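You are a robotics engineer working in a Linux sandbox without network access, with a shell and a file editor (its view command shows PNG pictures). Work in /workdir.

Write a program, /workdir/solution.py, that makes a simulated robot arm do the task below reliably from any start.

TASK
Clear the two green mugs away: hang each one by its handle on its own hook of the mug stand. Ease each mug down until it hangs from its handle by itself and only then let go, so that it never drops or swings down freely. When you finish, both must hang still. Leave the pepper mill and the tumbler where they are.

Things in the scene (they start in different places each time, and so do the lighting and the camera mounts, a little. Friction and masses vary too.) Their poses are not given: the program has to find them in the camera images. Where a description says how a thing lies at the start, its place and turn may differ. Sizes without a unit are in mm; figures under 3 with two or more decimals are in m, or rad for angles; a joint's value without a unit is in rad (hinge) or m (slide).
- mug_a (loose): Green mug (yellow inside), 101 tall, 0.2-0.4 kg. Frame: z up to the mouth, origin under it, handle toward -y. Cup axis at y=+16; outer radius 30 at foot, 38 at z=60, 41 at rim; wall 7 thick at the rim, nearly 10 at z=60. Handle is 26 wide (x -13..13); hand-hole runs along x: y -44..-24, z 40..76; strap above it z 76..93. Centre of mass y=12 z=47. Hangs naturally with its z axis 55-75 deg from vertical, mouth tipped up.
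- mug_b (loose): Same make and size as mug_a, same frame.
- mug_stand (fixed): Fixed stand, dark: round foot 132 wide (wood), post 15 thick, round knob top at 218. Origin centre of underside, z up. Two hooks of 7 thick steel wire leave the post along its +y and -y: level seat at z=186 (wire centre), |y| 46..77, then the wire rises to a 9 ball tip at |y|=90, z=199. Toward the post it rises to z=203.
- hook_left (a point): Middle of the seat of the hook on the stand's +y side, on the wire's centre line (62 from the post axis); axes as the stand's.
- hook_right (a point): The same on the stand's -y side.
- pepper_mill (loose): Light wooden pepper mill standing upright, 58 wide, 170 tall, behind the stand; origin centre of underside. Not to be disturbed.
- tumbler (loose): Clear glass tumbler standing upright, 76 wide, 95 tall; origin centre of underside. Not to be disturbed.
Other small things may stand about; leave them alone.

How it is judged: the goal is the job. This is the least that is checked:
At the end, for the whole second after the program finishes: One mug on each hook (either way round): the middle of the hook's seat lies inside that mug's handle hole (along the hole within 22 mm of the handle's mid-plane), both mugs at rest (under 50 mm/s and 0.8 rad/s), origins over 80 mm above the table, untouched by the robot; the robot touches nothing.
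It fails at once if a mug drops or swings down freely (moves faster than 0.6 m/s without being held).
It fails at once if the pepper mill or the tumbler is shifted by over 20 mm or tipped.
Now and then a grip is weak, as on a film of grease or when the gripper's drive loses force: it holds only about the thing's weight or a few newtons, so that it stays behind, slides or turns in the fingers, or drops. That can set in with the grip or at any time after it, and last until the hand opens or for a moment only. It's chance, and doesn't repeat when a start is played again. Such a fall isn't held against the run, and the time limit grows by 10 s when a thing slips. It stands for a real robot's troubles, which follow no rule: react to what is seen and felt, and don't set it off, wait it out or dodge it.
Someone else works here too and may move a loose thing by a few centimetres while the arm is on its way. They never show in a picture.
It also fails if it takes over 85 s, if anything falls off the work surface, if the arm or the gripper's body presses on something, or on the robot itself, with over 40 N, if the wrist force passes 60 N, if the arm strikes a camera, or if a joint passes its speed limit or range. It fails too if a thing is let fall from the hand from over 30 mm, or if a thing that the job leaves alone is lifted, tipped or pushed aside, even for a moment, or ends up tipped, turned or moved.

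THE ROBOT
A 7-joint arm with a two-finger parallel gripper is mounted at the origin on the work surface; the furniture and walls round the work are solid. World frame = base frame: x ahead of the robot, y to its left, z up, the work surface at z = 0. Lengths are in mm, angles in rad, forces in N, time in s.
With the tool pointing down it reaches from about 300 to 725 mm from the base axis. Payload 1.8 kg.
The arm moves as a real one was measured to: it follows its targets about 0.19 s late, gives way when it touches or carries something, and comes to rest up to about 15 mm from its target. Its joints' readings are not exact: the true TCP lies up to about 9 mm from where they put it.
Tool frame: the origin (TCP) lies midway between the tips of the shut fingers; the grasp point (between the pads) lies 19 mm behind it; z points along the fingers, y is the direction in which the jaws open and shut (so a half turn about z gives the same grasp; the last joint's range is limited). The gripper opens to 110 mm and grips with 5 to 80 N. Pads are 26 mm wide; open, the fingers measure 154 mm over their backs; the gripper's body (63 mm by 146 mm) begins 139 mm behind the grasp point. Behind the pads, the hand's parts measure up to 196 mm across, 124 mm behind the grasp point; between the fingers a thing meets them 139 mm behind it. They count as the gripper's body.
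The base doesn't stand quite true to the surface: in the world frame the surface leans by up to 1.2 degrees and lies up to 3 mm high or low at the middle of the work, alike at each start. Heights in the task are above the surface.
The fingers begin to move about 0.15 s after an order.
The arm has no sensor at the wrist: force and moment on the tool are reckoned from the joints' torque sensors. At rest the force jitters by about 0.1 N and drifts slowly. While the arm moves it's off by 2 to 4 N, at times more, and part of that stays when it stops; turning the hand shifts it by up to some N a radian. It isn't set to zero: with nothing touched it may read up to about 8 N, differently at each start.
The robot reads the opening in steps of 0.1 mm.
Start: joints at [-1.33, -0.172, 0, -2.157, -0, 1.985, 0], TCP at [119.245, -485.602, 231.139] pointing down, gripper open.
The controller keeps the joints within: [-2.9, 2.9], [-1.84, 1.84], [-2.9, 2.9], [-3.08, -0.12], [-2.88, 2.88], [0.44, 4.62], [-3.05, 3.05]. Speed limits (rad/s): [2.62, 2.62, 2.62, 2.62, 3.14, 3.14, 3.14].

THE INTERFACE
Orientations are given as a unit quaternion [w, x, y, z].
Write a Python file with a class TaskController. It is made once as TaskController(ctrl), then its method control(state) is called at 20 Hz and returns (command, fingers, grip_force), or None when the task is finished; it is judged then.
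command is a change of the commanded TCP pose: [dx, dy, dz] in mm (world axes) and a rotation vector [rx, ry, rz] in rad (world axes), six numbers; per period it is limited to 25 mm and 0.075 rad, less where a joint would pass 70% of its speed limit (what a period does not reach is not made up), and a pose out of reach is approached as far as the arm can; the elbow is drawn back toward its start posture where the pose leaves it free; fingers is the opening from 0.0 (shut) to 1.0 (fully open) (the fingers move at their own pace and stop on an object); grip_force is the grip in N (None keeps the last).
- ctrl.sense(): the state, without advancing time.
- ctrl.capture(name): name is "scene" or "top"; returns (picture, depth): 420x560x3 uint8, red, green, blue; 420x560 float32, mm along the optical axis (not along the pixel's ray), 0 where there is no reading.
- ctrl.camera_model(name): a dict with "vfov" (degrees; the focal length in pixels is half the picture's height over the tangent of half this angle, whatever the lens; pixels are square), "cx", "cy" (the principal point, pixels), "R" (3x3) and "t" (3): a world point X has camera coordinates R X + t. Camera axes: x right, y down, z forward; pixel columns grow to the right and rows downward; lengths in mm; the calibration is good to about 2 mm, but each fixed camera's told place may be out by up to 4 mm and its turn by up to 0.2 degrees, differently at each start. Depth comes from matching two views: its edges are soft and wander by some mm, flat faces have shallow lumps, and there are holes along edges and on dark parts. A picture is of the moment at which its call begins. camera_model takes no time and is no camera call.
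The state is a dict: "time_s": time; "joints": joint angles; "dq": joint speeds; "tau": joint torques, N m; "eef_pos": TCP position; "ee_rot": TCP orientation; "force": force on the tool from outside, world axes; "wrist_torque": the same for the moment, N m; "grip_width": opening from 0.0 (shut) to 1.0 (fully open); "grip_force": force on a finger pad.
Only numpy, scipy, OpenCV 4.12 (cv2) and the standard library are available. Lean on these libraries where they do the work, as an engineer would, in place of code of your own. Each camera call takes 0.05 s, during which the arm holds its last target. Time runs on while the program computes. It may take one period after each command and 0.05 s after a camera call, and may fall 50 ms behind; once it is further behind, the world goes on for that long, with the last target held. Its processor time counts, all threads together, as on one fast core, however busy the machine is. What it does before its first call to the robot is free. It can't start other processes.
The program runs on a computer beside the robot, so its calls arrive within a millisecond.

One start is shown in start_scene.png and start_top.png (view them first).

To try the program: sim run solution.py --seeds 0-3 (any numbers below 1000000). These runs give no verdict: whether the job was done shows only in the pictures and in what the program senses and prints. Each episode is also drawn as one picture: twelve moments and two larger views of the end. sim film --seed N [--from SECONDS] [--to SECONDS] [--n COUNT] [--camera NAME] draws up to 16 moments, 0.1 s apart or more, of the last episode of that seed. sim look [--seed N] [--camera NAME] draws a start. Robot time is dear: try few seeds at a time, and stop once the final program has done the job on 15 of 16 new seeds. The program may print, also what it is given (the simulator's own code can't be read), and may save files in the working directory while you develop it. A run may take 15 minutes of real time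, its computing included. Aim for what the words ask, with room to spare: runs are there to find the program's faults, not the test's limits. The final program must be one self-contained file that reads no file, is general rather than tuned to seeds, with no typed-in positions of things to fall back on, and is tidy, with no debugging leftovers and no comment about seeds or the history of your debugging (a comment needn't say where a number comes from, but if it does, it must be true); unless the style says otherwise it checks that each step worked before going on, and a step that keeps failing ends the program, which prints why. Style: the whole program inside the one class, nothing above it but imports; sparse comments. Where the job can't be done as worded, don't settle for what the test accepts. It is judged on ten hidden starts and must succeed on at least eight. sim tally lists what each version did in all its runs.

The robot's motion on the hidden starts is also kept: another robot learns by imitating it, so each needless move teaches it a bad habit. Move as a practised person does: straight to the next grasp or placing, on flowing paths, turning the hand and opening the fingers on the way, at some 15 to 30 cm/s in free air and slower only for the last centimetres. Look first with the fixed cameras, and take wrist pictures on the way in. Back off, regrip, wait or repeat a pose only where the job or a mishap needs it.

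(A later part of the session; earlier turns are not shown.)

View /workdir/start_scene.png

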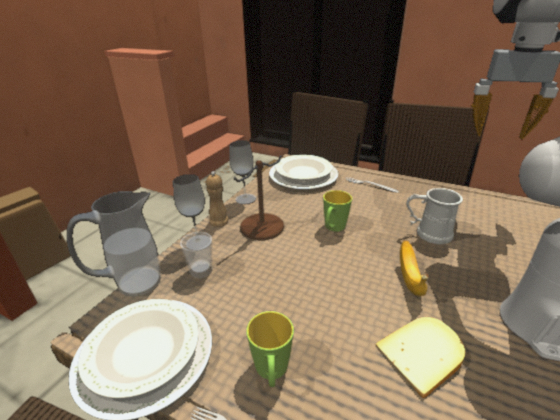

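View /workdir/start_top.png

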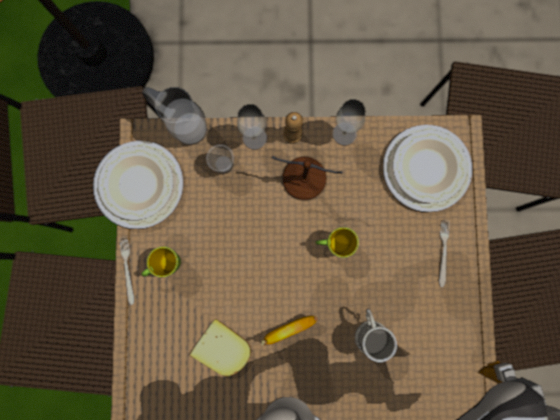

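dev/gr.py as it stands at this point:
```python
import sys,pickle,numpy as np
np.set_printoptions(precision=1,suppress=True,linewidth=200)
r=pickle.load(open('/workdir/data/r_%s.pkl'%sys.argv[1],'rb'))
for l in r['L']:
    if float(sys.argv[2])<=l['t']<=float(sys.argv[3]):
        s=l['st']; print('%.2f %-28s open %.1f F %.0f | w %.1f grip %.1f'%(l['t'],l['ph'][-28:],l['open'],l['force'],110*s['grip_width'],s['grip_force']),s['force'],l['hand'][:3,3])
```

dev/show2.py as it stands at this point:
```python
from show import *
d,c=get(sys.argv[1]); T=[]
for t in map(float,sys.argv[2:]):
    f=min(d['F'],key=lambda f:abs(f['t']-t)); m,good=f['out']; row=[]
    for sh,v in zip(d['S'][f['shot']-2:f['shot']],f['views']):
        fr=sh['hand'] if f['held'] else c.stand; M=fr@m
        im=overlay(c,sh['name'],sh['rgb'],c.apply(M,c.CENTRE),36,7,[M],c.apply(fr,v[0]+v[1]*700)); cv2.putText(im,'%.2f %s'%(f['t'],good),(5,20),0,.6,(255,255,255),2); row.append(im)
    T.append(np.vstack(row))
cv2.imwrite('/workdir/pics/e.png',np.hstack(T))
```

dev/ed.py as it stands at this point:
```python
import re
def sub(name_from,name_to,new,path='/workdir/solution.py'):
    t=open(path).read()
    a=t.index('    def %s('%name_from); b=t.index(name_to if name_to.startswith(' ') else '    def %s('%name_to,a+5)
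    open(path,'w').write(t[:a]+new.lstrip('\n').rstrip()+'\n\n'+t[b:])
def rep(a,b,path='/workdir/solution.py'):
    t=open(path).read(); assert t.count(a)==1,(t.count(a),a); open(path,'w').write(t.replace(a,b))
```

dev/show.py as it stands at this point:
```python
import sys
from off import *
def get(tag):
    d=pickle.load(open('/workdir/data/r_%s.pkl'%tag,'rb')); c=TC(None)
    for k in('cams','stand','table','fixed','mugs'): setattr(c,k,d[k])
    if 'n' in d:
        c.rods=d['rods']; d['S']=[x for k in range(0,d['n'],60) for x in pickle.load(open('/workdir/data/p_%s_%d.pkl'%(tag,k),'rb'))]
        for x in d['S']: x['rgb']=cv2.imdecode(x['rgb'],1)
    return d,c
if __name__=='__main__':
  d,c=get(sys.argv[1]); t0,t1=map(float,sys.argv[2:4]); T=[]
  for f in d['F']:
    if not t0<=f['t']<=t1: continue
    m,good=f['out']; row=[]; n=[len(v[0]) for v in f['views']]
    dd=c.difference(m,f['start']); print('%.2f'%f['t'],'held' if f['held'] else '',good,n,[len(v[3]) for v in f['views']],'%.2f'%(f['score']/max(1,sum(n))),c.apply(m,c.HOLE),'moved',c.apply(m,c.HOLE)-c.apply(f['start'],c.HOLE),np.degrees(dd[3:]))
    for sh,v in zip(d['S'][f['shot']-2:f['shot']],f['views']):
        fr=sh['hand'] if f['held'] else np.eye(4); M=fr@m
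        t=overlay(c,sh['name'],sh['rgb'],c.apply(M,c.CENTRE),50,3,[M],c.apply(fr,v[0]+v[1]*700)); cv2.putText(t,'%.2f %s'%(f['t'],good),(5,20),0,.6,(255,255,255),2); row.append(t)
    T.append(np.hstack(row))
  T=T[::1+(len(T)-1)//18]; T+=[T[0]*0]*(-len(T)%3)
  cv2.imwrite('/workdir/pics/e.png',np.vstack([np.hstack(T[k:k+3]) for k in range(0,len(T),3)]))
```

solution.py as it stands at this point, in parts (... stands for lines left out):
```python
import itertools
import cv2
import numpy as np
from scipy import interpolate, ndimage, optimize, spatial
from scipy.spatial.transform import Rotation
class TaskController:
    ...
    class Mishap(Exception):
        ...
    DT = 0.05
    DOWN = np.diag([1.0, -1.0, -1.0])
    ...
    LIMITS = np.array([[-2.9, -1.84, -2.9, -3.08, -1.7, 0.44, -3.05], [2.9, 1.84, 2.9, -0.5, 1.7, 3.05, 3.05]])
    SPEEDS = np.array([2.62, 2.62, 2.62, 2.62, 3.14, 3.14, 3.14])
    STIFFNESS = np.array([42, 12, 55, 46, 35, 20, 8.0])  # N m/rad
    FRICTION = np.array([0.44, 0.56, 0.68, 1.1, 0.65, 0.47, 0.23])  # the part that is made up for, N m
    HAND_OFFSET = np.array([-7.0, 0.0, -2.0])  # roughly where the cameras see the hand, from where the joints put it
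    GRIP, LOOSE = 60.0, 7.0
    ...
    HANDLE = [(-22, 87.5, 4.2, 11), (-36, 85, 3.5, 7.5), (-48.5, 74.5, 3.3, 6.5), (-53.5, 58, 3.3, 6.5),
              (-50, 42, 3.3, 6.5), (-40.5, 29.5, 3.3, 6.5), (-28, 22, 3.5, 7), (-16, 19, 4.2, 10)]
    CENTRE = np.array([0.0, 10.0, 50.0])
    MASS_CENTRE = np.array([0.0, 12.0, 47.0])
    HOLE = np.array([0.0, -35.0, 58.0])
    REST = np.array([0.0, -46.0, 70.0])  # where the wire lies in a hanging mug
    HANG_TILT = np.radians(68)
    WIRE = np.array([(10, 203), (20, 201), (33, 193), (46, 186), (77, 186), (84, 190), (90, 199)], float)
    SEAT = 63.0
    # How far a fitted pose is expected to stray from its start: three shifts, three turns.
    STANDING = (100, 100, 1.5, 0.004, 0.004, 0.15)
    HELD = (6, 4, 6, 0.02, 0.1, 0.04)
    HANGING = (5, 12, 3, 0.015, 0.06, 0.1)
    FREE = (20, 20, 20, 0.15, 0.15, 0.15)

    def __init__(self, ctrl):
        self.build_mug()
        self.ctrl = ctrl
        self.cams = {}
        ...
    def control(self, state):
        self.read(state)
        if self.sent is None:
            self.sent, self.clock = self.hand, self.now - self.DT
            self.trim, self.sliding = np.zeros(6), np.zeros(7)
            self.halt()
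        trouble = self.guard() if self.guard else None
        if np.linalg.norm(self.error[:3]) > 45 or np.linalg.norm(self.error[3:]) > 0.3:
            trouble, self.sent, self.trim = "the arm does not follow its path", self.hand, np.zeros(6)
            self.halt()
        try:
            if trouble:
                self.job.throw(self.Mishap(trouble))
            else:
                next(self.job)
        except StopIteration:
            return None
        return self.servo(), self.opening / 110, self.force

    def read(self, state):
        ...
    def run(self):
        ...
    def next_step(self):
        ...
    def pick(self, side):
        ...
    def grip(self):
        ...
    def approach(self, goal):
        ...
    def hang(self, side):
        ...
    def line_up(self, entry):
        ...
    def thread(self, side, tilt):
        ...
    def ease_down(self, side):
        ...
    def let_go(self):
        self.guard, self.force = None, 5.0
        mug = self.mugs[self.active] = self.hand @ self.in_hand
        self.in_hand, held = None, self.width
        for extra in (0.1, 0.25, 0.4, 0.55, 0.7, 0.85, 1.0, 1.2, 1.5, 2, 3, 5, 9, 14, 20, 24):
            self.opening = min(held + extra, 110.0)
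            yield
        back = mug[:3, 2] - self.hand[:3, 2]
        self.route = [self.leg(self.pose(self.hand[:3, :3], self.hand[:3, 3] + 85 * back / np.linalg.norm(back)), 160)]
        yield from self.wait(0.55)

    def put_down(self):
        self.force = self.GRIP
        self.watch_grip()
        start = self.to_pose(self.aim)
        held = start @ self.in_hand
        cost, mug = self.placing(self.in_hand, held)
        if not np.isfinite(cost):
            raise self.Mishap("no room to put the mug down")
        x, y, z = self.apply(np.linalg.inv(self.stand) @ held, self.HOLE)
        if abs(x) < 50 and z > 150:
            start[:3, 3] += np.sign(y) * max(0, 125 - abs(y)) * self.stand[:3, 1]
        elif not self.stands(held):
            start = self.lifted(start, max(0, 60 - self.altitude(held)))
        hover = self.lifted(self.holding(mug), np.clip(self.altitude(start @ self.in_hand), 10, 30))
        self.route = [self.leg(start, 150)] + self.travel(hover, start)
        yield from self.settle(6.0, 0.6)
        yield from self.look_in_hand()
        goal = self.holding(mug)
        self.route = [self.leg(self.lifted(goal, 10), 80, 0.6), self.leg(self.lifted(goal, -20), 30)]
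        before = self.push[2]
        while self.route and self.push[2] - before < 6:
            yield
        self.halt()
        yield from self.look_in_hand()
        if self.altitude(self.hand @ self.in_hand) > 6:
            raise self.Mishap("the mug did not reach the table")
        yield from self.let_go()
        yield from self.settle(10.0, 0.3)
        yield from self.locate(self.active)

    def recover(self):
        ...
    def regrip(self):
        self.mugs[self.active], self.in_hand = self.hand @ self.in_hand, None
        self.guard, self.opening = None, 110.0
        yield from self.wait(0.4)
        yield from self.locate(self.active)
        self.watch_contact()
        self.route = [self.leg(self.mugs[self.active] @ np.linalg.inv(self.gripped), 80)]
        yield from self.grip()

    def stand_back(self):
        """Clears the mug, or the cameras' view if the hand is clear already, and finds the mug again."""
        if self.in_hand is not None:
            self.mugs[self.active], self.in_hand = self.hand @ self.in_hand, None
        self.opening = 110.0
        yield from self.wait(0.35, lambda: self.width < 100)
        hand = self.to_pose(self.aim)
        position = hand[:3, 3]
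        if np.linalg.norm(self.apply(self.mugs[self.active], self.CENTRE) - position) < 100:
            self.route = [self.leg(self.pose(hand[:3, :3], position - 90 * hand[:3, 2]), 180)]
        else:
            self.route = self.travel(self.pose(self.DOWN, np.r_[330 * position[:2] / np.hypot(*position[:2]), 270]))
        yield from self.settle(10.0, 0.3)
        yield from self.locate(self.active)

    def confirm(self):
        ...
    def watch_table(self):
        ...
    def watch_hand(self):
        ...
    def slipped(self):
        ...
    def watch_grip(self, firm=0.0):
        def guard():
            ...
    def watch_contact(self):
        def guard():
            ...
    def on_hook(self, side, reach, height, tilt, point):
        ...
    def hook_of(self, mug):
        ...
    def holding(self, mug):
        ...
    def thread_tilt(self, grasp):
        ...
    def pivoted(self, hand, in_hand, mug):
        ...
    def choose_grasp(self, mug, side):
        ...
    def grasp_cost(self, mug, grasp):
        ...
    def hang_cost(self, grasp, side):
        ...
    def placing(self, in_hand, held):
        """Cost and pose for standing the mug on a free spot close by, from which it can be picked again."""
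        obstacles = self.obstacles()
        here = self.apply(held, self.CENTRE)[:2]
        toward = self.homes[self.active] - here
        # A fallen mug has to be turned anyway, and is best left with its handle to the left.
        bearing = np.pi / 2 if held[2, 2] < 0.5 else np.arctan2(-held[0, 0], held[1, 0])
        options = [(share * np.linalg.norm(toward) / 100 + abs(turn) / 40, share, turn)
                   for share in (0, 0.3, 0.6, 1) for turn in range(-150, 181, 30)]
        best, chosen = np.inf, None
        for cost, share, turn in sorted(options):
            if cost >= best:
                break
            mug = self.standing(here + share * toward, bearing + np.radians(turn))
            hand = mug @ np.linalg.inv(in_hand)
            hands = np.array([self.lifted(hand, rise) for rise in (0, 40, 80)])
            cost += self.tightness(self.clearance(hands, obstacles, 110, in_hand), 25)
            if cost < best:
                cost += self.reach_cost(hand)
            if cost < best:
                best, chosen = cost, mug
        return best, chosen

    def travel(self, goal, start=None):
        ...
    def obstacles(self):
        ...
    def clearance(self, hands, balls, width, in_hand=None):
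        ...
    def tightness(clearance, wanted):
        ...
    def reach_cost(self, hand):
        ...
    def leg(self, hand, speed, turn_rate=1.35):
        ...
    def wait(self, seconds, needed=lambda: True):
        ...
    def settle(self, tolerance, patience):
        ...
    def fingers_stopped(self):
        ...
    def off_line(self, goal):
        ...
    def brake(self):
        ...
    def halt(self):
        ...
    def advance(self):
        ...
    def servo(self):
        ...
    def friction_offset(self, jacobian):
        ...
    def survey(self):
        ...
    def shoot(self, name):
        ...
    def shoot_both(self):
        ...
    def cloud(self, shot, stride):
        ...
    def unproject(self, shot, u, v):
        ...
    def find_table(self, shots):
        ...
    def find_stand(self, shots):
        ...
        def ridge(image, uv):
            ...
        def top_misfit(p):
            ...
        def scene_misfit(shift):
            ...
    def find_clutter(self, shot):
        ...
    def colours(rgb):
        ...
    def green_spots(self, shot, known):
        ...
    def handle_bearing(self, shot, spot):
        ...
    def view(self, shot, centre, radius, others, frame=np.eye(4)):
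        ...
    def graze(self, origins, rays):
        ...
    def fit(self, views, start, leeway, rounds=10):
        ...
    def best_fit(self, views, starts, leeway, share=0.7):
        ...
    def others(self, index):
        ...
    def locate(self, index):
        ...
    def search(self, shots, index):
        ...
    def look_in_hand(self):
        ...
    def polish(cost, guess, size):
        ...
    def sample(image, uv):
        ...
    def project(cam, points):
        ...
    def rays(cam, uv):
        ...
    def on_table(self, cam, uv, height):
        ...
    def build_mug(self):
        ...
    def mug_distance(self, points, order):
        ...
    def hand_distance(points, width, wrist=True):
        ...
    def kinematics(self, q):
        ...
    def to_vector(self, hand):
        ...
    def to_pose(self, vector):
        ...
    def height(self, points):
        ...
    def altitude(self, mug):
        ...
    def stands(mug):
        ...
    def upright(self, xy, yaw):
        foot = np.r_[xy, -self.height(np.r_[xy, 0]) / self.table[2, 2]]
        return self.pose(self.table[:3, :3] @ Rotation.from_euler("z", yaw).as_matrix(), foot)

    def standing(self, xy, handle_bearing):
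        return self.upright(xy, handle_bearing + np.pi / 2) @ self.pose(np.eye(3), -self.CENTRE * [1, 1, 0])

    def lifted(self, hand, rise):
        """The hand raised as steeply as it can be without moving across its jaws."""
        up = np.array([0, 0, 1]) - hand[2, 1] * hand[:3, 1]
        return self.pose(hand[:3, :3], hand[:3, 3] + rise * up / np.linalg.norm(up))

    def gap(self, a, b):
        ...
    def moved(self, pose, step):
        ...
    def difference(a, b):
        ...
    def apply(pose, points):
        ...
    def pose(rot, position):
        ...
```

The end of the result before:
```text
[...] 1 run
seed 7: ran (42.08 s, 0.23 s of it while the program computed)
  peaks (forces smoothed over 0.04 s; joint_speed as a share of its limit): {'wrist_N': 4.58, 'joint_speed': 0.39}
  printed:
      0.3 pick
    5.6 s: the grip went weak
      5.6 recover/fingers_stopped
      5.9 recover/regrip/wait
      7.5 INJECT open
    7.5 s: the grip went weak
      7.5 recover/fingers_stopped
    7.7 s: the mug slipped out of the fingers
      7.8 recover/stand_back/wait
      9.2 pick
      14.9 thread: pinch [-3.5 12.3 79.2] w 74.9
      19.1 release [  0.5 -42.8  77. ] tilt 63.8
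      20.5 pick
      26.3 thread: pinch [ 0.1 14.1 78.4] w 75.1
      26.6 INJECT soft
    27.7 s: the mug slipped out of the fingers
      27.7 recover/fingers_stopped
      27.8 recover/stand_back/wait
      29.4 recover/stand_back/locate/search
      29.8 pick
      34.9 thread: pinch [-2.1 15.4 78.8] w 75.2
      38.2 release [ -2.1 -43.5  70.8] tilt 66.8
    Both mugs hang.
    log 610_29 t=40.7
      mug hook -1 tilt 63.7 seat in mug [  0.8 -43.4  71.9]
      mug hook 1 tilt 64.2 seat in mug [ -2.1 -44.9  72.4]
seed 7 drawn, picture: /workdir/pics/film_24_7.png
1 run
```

```bash
cd /workdir && sim film --seed 3 --from 5.4 --to 27 --n 16; cd dev; cat > fits.py <<'E'
import pickle,sys,numpy as np
np.set_printoptions(precision=1,suppress=True,linewidth=200)
from scipy.spatial.transform import Rotation as R
r=pickle.load(open('/workdir/data/r_%s.pkl'%sys.argv[1],'rb'));L=r['L'];T=np.array([l['t'] for l in L])
for k,f in enumerate(r['F']):
    if float(sys.argv[2])<f['t']<float(sys.argv[3]):
        l=L[np.abs(T-f['t']).argmin()]; h=l['hand'];m=(h if f['held'] else np.eye(4) if 'search' in f['ph'] or k<2 else r['stand'])@f['out'][0]
        print('%.2f'%f['t'],f['ph'][-25:],'H' if f['held'] else '','%.0f'%f['out'][1],[len(v[0]) for v in f['views']],'centre',m[:3,:3]@[0,10,50]+m[:3,3],'ZXZ',R.from_matrix(m[:3,:3]).as_euler('ZXZ',degrees=True),'pinch',(np.linalg.inv(m)@h)[:3,3])
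E
python3 fits.py 614_83 5 28; python3 gr.py 614_83 18.5 26 | awk 'NR%4==0'
```

View /workdir/pics/part_5_3.png

```text
picture: /workdir/pics/part_5_3.png
5.12 hang/line_up H 96 [0, 101] centre [ 519.7 -172.9   97.9] ZXZ [ -71.    10.  -160.3] pinch [ 0.9 17.6 77.9]
5.62 k_in_hand/shoot_both/wait H 129 [14, 142] centre [ 555.6 -106.5  124. ] ZXZ [-125.6    4.7 -123.6] pinch [-2.8 11.9 79.2]
7.27 ck/locate/shoot_both/wait  0 [10, 140] centre [ 528.9 -123.3   45.1] ZXZ [ 17.4  54.3 106.6] pinch [142.9 -51.5 150.3]
7.52 ck/locate/shoot_both/wait  123 [16, 140] centre [ 525.3 -111.    54.3] ZXZ [ 16.8  55.8 102. ] pinch [135.6 -36.5 150.8]
7.79 pick  143 [14, 160] centre [ 526.5 -114.2   51.7] ZXZ [ 16.8  58.6 101.9] pinch [144.4 -37.7 141.7]
8.09 pick  142 [13, 159] centre [ 527.2 -116.2   50.1] ZXZ [ 16.8  58.3 101.8] pinch [141.2 -35.1 138.6]
8.39 pick  144 [13, 159] centre [ 527.8 -117.7   48.3] ZXZ [ 16.5  57.  103.7] pinch [134.7 -34.4 140.5]
8.69 pick  144 [17, 159] centre [ 527.7 -117.8   48.2] ZXZ [ 16.7  57.  103.8] pinch [126.7 -28.8 139.2]
8.99 pick  146 [28, 159] centre [ 527.3 -116.8   49.1] ZXZ [ 16.8  56.5 103.5] pinch [116.9 -21.8 139.4]
9.29 pick  149 [24, 160] centre [ 526.9 -115.6   49.8] ZXZ [ 16.9  57.1 103.2] pinch [109.1 -15.4 137.1]
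9.59 pick  139 [12, 160] centre [ 524.5 -109.2   54.4] ZXZ [ 17.2  52.2 106.1] pinch [ 84.9 -10.7 146.6]
9.89 pick  136 [0, 158] centre [ 528.1 -119.2   47.3] ZXZ [ 17.1  57.7 102.5] pinch [ 92.8  -2.6 126.4]
10.19 pick  136 [0, 159] centre [ 527.8 -118.9   47.5] ZXZ [ 17.5  58.  102.6] pinch [ 70.5   1.4 114.1]
10.49 pick  133 [0, 154] centre [ 527.6 -117.9   48.2] ZXZ [ 16.8  56.1 103.8] pinch [ 42.5   7.7 100.3]
13.29 ck/locate/shoot_both/wait  0 [18, 108] centre [503.9 -53.7  37.6] ZXZ [ 58.4  68.6 105.9] pinch [111.8  44.9 164.9]
13.54 ck/locate/shoot_both/wait  102 [19, 108] centre [503.9 -56.8  37.5] ZXZ [ 49.1  83.9 128.4] pinch [128.2 -27.9 141.8]
13.88 pick  104 [31, 107] centre [502.8 -56.2  39.8] ZXZ [ 49.6  86.6 135.7] pinch [124.4 -44.2 136.8]
14.18 pick  104 [20, 107] centre [502.6 -56.2  40.4] ZXZ [ 49.8  87.5 134.6] pinch [124.2 -35.4 132.6]
14.48 pick  114 [35, 108] centre [502.5 -56.6  39.8] ZXZ [ 49.8  86.2 135.6] pinch [128.9 -30.9 136.1]
14.78 pick  118 [41, 108] centre [502.  -56.7  40.2] ZXZ [ 49.4  87.7 135.9] pinch [132.3 -25.8 133.5]
15.08 pick  129 [55, 109] centre [502.7 -56.9  38.3] ZXZ [ 49.2  84.4 133.1] pinch [128.  -18.2 136.9]
15.38 pick  127 [54, 108] centre [502.6 -56.9  38.4] ZXZ [ 49.7  84.1 132.4] pinch [118.8 -23.3 130.8]
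15.68 pick  128 [54, 107] centre [502.3 -56.7  39.3] ZXZ [ 49.7  85.5 134.2] pinch [108.8 -35.1 122.2]
15.98 pick  127 [50, 109] centre [503.  -57.4  38.1] ZXZ [ 49.5  82.8 138.9] pinch [ 93.7 -48.3 120.7]
16.28 pick  118 [39, 107] centre [503.  -57.1  38.1] ZXZ [ 49.7  84.  136.7] pinch [ 88.3 -51.5 112.7]
16.58 pick  113 [35, 105] centre [502.6 -56.6  39. ] ZXZ [ 49.9  86.2 136.2] pinch [ 81.3 -57.3 103.5]
16.88 pick  116 [41, 107] centre [502.6 -56.6  38.3] ZXZ [ 49.6  85.8 135.2] pinch [ 74.2 -62.4  98.6]
17.18 pick  121 [51, 105] centre [502.6 -57.   37.7] ZXZ [ 48.7  86.  136.7] pinch [ 61.1 -66.3  94. ]
17.48 pick  122 [51, 106] centre [502.5 -57.   37.7] ZXZ [ 48.4  86.4 137.1] pinch [ 45.9 -52.2  90.3]
17.78 pick  121 [50, 105] centre [502.5 -57.1  37.9] ZXZ [ 48.6  86.2 138.4] pinch [ 28.4 -33.5  91.3]
22.18 k_in_hand/shoot_both/wait H 93 [69, 55] centre [502.6 -58.   78.9] ZXZ [ 56.1   7.8 125.3] pinch [ 5.   7.6 85.4]
23.28 k_in_hand/shoot_both/wait H 86 [70, 52] centre [507.3 -60.2  59.9] ZXZ [113.3   1.1  68.1] pinch [ 4.5  7.2 83.9]
23.53 k_in_hand/shoot_both/wait H 90 [68, 52] centre [505.8 -62.1  59.8] ZXZ [145.9   1.8  36.2] pinch [ 4.5  7.2 84. ]
24.63 k_in_hand/shoot_both/wait H 0 [64, 59] centre [501.3 -57.5  56.6] ZXZ [95.4  2.4 59.6] pinch [ 2.5  8.  87.8]
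24.68 ver/put_down/look_in_hand H 0 [64, 59] centre [502.2 -53.9  61.8] ZXZ [42.5  7.7 98. ] pinch [ 4.2 10.1 82.5]
25.43 k_in_hand/shoot_both/wait H 0 [65, 58] centre [503.2 -60.6  55.9] ZXZ [109.1   2.2  44.8] pinch [ 2.3  8.1 88.4]
25.48 ver/put_down/look_in_hand H 0 [65, 58] centre [503.7 -56.7  61.2] ZXZ [47.4  7.5 93.8] pinch [ 4.1 10.2 83. ]
25.73 k_in_hand/shoot_both/wait H 0 [65, 58] centre [503.2 -60.7  56.8] ZXZ [118.2   2.4  36.3] pinch [ 2.   8.1 87.7]
25.78 recover/look_in_hand H 0 [65, 58] centre [503.6 -56.8  62. ] ZXZ [51.2  7.2 89.6] pinch [ 3.7 10.4 82.2]
26.23 k_in_hand/shoot_both/wait H 0 [64, 58] centre [501.8 -60.6  56.8] ZXZ [112.    2.4  41.2] pinch [ 2.1  8.2 87.4]
26.28 ver/put_down/look_in_hand H 0 [64, 58] centre [501.7 -56.6  62. ] ZXZ [48.4  7.7 93.5] pinch [ 3.5 10.3 82. ]
27.13 k_in_hand/shoot_both/wait H 0 [66, 58] centre [502.9 -62.8  55.1] ZXZ [112.8   2.8  41.3] pinch [ 2.7  7.7 88.9]
27.18 ver/put_down/look_in_hand H 0 [66, 58] centre [502.9 -58.4  60.6] ZXZ [49.4  7.6 95.3] pinch [ 3.9  9.5 83.3]
27.43 k_in_hand/shoot_both/wait H 0 [64, 58] centre [502.7 -61.4  57.1] ZXZ [82.3  2.9 72.4] pinch [ 2.2  8.  86.8]
27.48 recover/look_in_hand H 0 [64, 58] centre [502.2 -58.1  61.1] ZXZ [ 47.3   7.5 106.2] pinch [ 2.7  9.  82.8]
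27.93 k_in_hand/shoot_both/wait H 0 [65, 58] centre [502.7 -62.9  55.6] ZXZ [110.3   2.8  43.5] pinch [ 2.7  7.9 88.3]
27.98 ver/put_down/look_in_hand H 0 [65, 58] centre [502.8 -58.6  61.3] ZXZ [48.2  8.1 94.1] pinch [ 4.1 10.  82.4]
18.68 pick/grip/wait               open 0.0 F 60 | w 86.0 grip 0.0 [1.6 0.2 0.3] [528.  -83.8  42. ]
18.88 put_down/settle              open 0.0 F 60 | w 77.4 grip 59.6 [ 1.6 -0.   0.9] [527.9 -84.1  42. ]
19.08 put_down/settle              open 0.0 F 60 | w 77.4 grip 59.6 [ 1.3 -0.2 -0.2] [527.9 -83.9  42.1]
19.28 put_down/settle              open 0.0 F 60 | w 77.4 grip 59.6 [-0.5 -0.9 -3.9] [530.1 -81.1  44.9]
19.48 put_down/settle              open 0.0 F 60 | w 77.4 grip 59.7 [-0.1  0.2 -6.7] [537.9 -77.7  63. ]
19.68 put_down/settle              open 0.0 F 60 | w 77.4 grip 59.7 [ 2.2  1.1 -3.3] [544.1 -84.1  87.1]
19.88 put_down/settle              open 0.0 F 60 | w 77.4 grip 59.7 [ 2.5  1.3 -2.7] [543.5 -85.6  98.9]
20.08 put_down/settle              open 0.0 F 60 | w 77.4 grip 59.7 [ 1.3  1.2 -4.5] [539.1 -85.9  99.4]
20.28 put_down/settle              open 0.0 F 60 | w 77.4 grip 59.7 [ 1.1  0.2 -5. ] [532.3 -88.3 101.9]
20.48 put_down/settle              open 0.0 F 60 | w 77.4 grip 59.7 [ 2.2  0.8 -4.7] [523.4 -91.  105.2]
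20.68 put_down/settle              open 0.0 F 60 | w 77.4 grip 59.7 [ 1.6  0.1 -3. ] [516.9 -94.2 105.3]
20.88 put_down/settle              open 0.0 F 60 | w 77.4 grip 59.7 [ 2.8 -0.8 -4.6] [510.3 -92.4 107.4]
21.08 put_down/settle/wait         open 0.0 F 60 | w 77.4 grip 59.7 [ 0.1 -1.5 -3.6] [505.4 -79.  110.9]
21.28 put_down/settle/wait         open 0.0 F 60 | w 77.4 grip 59.7 [ 0.   0.9 -3.2] [495.3 -59.2 110.7]
21.48 put_down/settle/wait         open 0.0 F 60 | w 77.4 grip 59.8 [ 0.5  0.2 -5.2] [490.4 -56.5 110.1]
21.68 put_down/settle/wait         open 0.0 F 60 | w 77.4 grip 59.8 [ 0.3  0.3 -4.9] [493.1 -57.9 112. ]
21.88 put_down/settle/wait         open 0.0 F 60 | w 77.4 grip 59.8 [ 0.9  1.1 -3.9] [495.5 -58.8 113.7]
22.18 put_down                     open 0.0 F 60 | w 77.4 grip 59.8 [ 0.1  0.  -4.5] [501.6 -58.4 114.7]
22.38 put_down                     open 0.0 F 60 | w 77.4 grip 59.8 [ 0.1  0.7 -3.3] [502.4 -60.9 113.9]
22.58 put_down                     open 0.0 F 60 | w 77.4 grip 59.8 [ 0.9  0.2 -3.2] [503.3 -62.4 112.5]
22.78 put_down                     open 0.0 F 60 | w 77.4 grip 59.8 [ 1.7  0.9 -4.7] [497.5 -59.8 100.7]
22.98 put_down                     open 0.0 F 60 | w 77.4 grip 59.8 [ 1.5 -0.2 -0.7] [497.2 -58.   93.6]
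23.28 recover/fingers_stopped      open 0.0 F 60 | w 77.4 grip 59.9 [-0.   1.7  2.2] [503.3 -57.3  93.8]
23.58 recover/put_down/settle      open 0.0 F 60 | w 77.4 grip 59.8 [ 1.8  0.6 -4.3] [501.6 -58.7  93.8]
23.78 recover/put_down/settle      open 0.0 F 60 | w 77.4 grip 59.8 [ 0.7  0.3 -2.1] [500.2 -58.   93.7]
23.98 recover/put_down/settle      open 0.0 F 60 | w 77.4 grip 59.8 [ 1.3  0.5 -4.3] [496.1 -58.1  94.8]
24.18 recover/put_down/settle/wait open 0.0 F 60 | w 77.4 grip 59.8 [-0.5  0.2 -4. ] [496.1 -60.4  99.6]
24.38 recover/put_down/settle/wait open 0.0 F 60 | w 77.4 grip 59.8 [ 1.5  0.5 -3.2] [499.7 -57.1  99.3]
24.68 recover/put_down             open 0.0 F 60 | w 77.4 grip 59.8 [ 1.2  0.3 -3. ] [501.9 -54.5  94.5]
24.88 recover/put_down             open 0.0 F 60 | w 77.4 grip 59.8 [ 1.   0.2 -3.1] [501.5 -55.7  94.4]
25.08 recover/put_down             open 0.0 F 60 | w 77.4 grip 59.8 [0.4 1.8 0.1] [501.7 -56.1  94.2]
25.33 look_in_hand/shoot_both/wait open 0.0 F 60 | w 77.4 grip 59.9 [-0.5  1.3  5.6] [502.3 -57.2  93.7]
25.63 look_in_hand/shoot_both/wait open 0.0 F 60 | w 77.4 grip 59.9 [ 1.1  0.3 -3.9] [503.6 -57.2  94.4]
25.88 recover/put_down/settle/wait open 0.0 F 60 | w 77.4 grip 59.8 [ 1.4  0.2 -2.4] [503.3 -57.4  94.4]
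```

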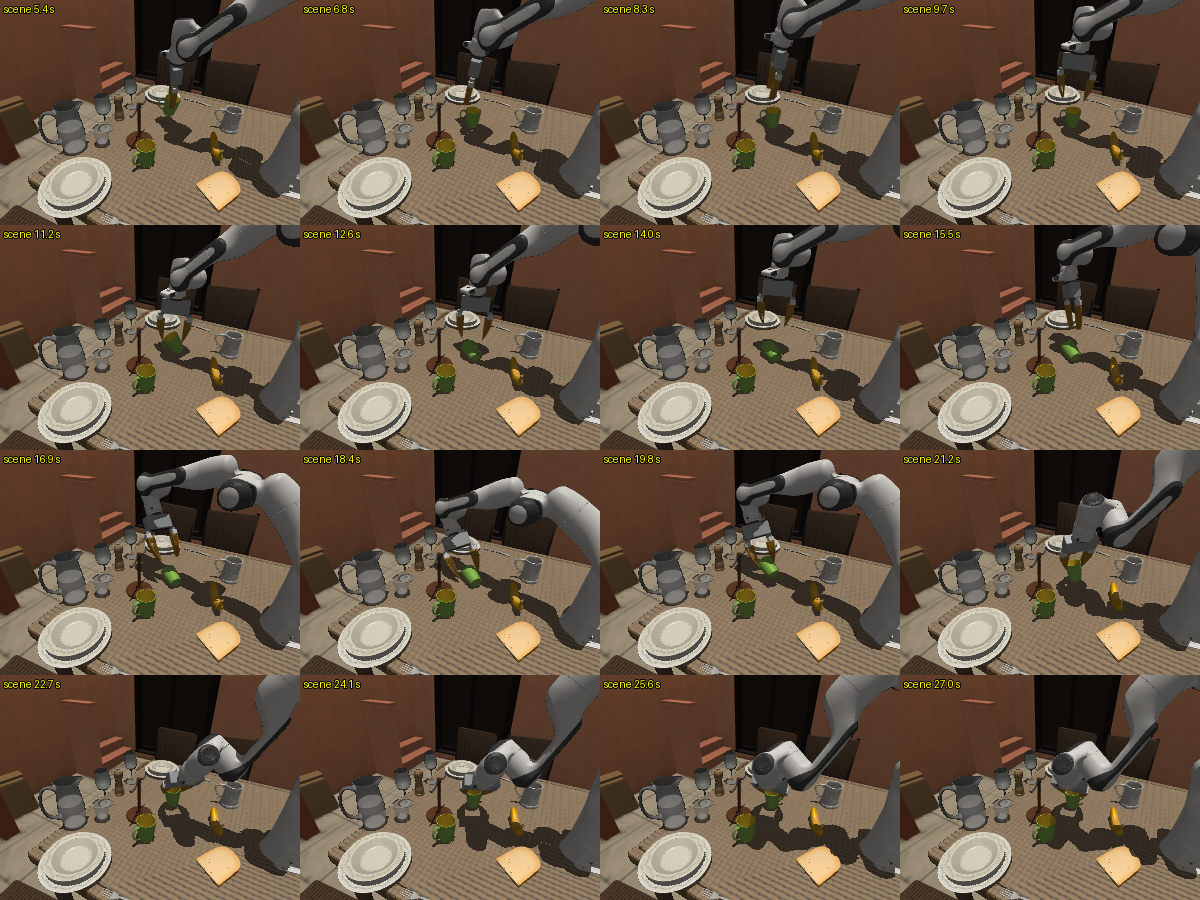

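```bash
cd /workdir/dev && sed -i 's/,36,7,\[M\]/,40,5,[M]/' show2.py && python3 show2.py 614_83 7.52 15.68 22.18 25.43
```

View /workdir/pics/e.png

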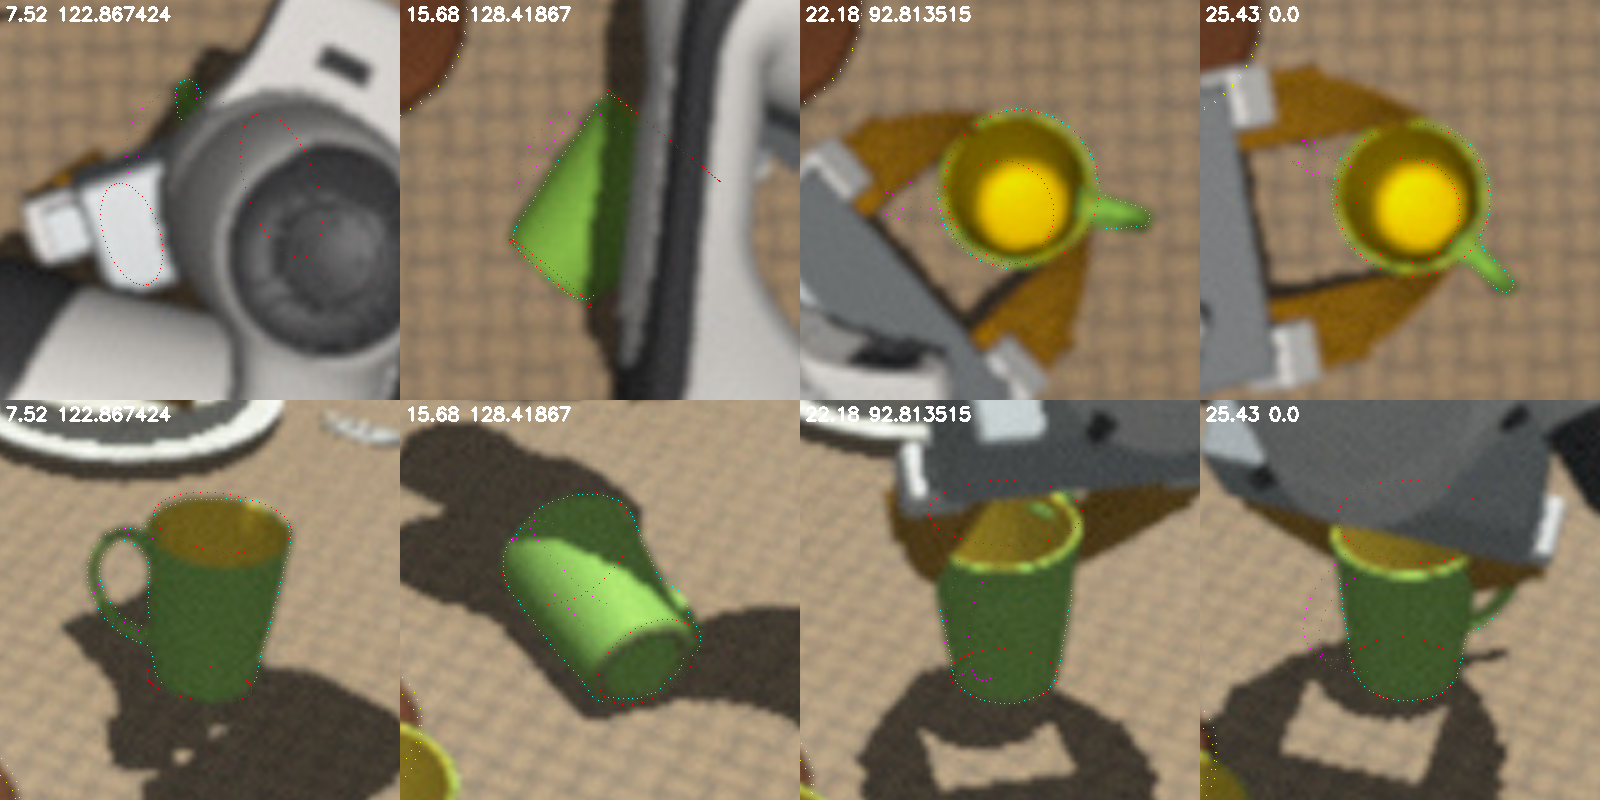

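```bash
cd /workdir/dev && cat > e11.py <<'E'
from ed import *
rep('''    HANGING = (5''','''    LYING = (100, 100, 3, 0.03, 0.03, 0.3)
    HANGING = (5''')
sub('locate','look_in_hand','''
    def leeway(self, mug):
        """None for a pose in which no mug can rest."""
        if self.hook_of(mug):
            return self.HANGING
        if abs(self.altitude(mug)) < 15:
            return self.STANDING if mug[2, 2] > 0.99 else self.LYING if abs(mug[2, 2]) < 0.35 else None

    def locate(self, index):
        """Updates the pose of a mug that is not held; stops to search if it is not near where it was."""
        mug, others = self.mugs[index], self.others(index)
        start, leeway, good = np.linalg.inv(self.stand) @ mug, self.leeway(mug), 0
        for attempt in range(4):
            shots = yield from self.shoot_both()
            if leeway:
                views = [self.view(shot, self.apply(mug, self.CENTRE), 125, others, self.stand) for shot in shots]
                found, good = self.best_fit(views, [start], leeway)
                # A partly hidden mug's fit wanders, so the old pose stays for as long as it explains the pictures.
                found = mug if self.fit(views, start, leeway, 1)[1] > 0.88 * good else self.stand @ found
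            if not good and (attempt or not leeway):
                self.brake()
                found, good = yield from self.search(shots, others)
            if good:
                self.mugs[index], self.seen_from = found, shots[1]["hand"]
                return
            yield
        raise self.Mishap("cannot find the mug")

    def search(self, shots, others):
        angles = np.radians(np.arange(0, 360, 30))
        for spot in [spot for shot in shots for spot in self.green_spots(shot, others)]:
            views = [self.view(shot, spot, 130, others) for shot in shots]
            starts = [self.on_hook(side, self.SEAT, 186, self.HANG_TILT, self.REST) for side in (-1, 1)]
            starts += [self.standing(spot[:2], angle) for angle in angles]
            starts += [self.lying(spot[:2], angle, side) for angle in angles for side in (-1, 1)]
            rough = []
            for k in range(0, len(starts), 4):
                rough += [self.fit(views, start, self.leeway(start)) + (self.leeway(start),)
                          for start in starts[k:k + 4]]
                yield
            mug, _, leeway = max(rough, key=lambda found: found[1])
            mug, good = self.best_fit(views, [mug], leeway)
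            if good and self.leeway(mug):
                return mug, good
        return None, 0
''')
rep('''    def lifted(self, hand, rise):''','''    def lying(self, xy, heading, side):
        """On its side, rolled over until the handle touches the table."""
        rot = Rotation.from_euler("zx", [64 * side, 83], degrees=True).as_matrix()
        return self.upright(xy, heading) @ self.pose(rot, [0, 0, 37] - rot @ [0, 16, 50])

    @staticmethod
    def bearing(mug):
        return np.arctan2(-mug[0, 0], mug[1, 0])

    def lifted(self, hand, rise):''')
rep("else np.arctan2(-held[0, 0], held[1, 0])","else self.bearing(held)")
rep('''        mug = self.mugs[self.active] = self.hand @ self.in_hand
        self.in_hand, held = None, self.width
''','''        mug, held = self.unhand(), self.width
''')
rep('''    def put_down(self):''','''    def unhand(self):
        """Notes that the mug is no longer held, and where it should be."""
        mug, self.in_hand = self.hand @ self.in_hand, None
        if self.stands(mug):
            mug = self.standing(self.apply(mug, self.CENTRE)[:2], self.bearing(mug))
        self.mugs[self.active] = mug
        return mug

    def put_down(self):''')
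rep('''        self.mugs[self.active], self.in_hand = self.hand @ self.in_hand, None
        self.guard, self.opening = None, 110.0
''','''        self.unhand()
        self.guard, self.opening = None, 110.0
''')
rep('''            self.mugs[self.active], self.in_hand = self.hand @ self.in_hand, None
''','''            self.unhand()
''')
rep('''        self.halt()
        yield from self.look_in_hand()
        if self.altitude(self.hand @ self.in_hand) > 6:
''','''        felt = bool(self.route)
        self.halt()
        yield from self.look_in_hand()
        if self.altitude(self.hand @ self.in_hand) > (15 if felt else 6):
''')
rep('''        if np.linalg.norm(self.apply(self.mugs[self.active], self.CENTRE) - position) < 100:
''','''        if dropped or np.linalg.norm(self.apply(self.mugs[self.active], self.CENTRE) - position) < 100:
''')
rep('''        if self.in_hand is not None:
            self.unhand()
''','''        dropped = self.in_hand is not None
        if dropped:
            self.unhand()
''')
E
python3 e11.py; cat > srch.py <<'E'
from show import *
from scipy.spatial.transform import Rotation as R
tag=sys.argv[1]; d,c=get(tag)
for t in map(float,sys.argv[2:]):
    f=min(d['F'],key=lambda f:abs(f['t']-t)); shots=[dict(sh) for sh in d['S'][f['shot']-2:f['shot']]]
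    for sh in shots: sh['cam']=c.cams[sh['name']]; sh['rgb']=sh['rgb'].astype(np.float32); sh['depth']=sh['depth'].astype(np.float32)
    t0=time.process_time(); m,g=drain(c.search(shots,[x for j,x in enumerate(f['mugs']) if j!=f['active']]))
    print(t,g,None if m is None else (c.apply(m,c.CENTRE),R.from_matrix(m[:3,:3]).as_euler('ZXZ',degrees=True).round(),c.altitude(m).round(1)),'cpu %.2f'%(time.process_time()-t0))
E
python3 srch.py 614_83 7.27 7.52 9.9 13.29 13.54 15.68 17.5; python3 srch.py 580_78 9.7 11.5 12.5;  python3 srch.py 610_29 9 29.3 21.3
```

```text
7.27 151.642 (array([ 528.28, -119.92,   46.79]), array([27.,  1., 77.]), np.float64(-1.2)) cpu 0.50
7.52 155.0201 (array([ 527.77, -118.44,   47.93]), array([47.,  1., 56.]), np.float64(0.0)) cpu 0.47
9.9 139.89589 (array([ 527.84, -118.98,   46.88]), array([23.,  1., 80.]), np.float64(-1.1)) cpu 0.50
13.29 119.15154 (array([498.66, -65.37,  30.93]), array([ 48.,  86., -62.]), np.float64(-2.3)) cpu 0.40
13.54 116.43676 (array([498.34, -65.14,  30.87]), array([ 49.,  85., -62.]), np.float64(-2.0)) cpu 0.39
15.68 144.77274 (array([497.78, -64.88,  30.64]), array([ 49.,  83., -62.]), np.float64(-2.0)) cpu 0.46
17.5 135.12508 (array([497.97, -65.03,  29.51]), array([ 49.,  83., -60.]), np.float64(-2.9)) cpu 0.45
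9.7 155.7767 (array([630.46, -34.81,  29.7 ]), array([178.,  81.,  61.]), np.float64(-4.3)) cpu 0.56
11.5 157.78918 (array([630.42, -34.67,  29.64]), array([177.,  81.,  61.]), np.float64(-4.4)) cpu 0.57
12.5 134.64078 (array([630.66, -33.2 ,  29.4 ]), array([177.,  81.,  62.]), np.float64(-3.4)) cpu 0.45
9.0 94.637314 (array([ 511.61, -163.8 ,   47.81]), array([  17.,    1., -155.]), np.float64(1.9)) cpu 0.39
29.3 163.4975 (array([557.93, 181.45,  52.77]), array([30.,  1., 22.]), np.float64(2.1)) cpu 0.55
21.3 289.44073 (array([401.26, 239.33,  55.88]), array([ -3.,   1., 147.]), np.float64(2.7)) cpu 0.84
```

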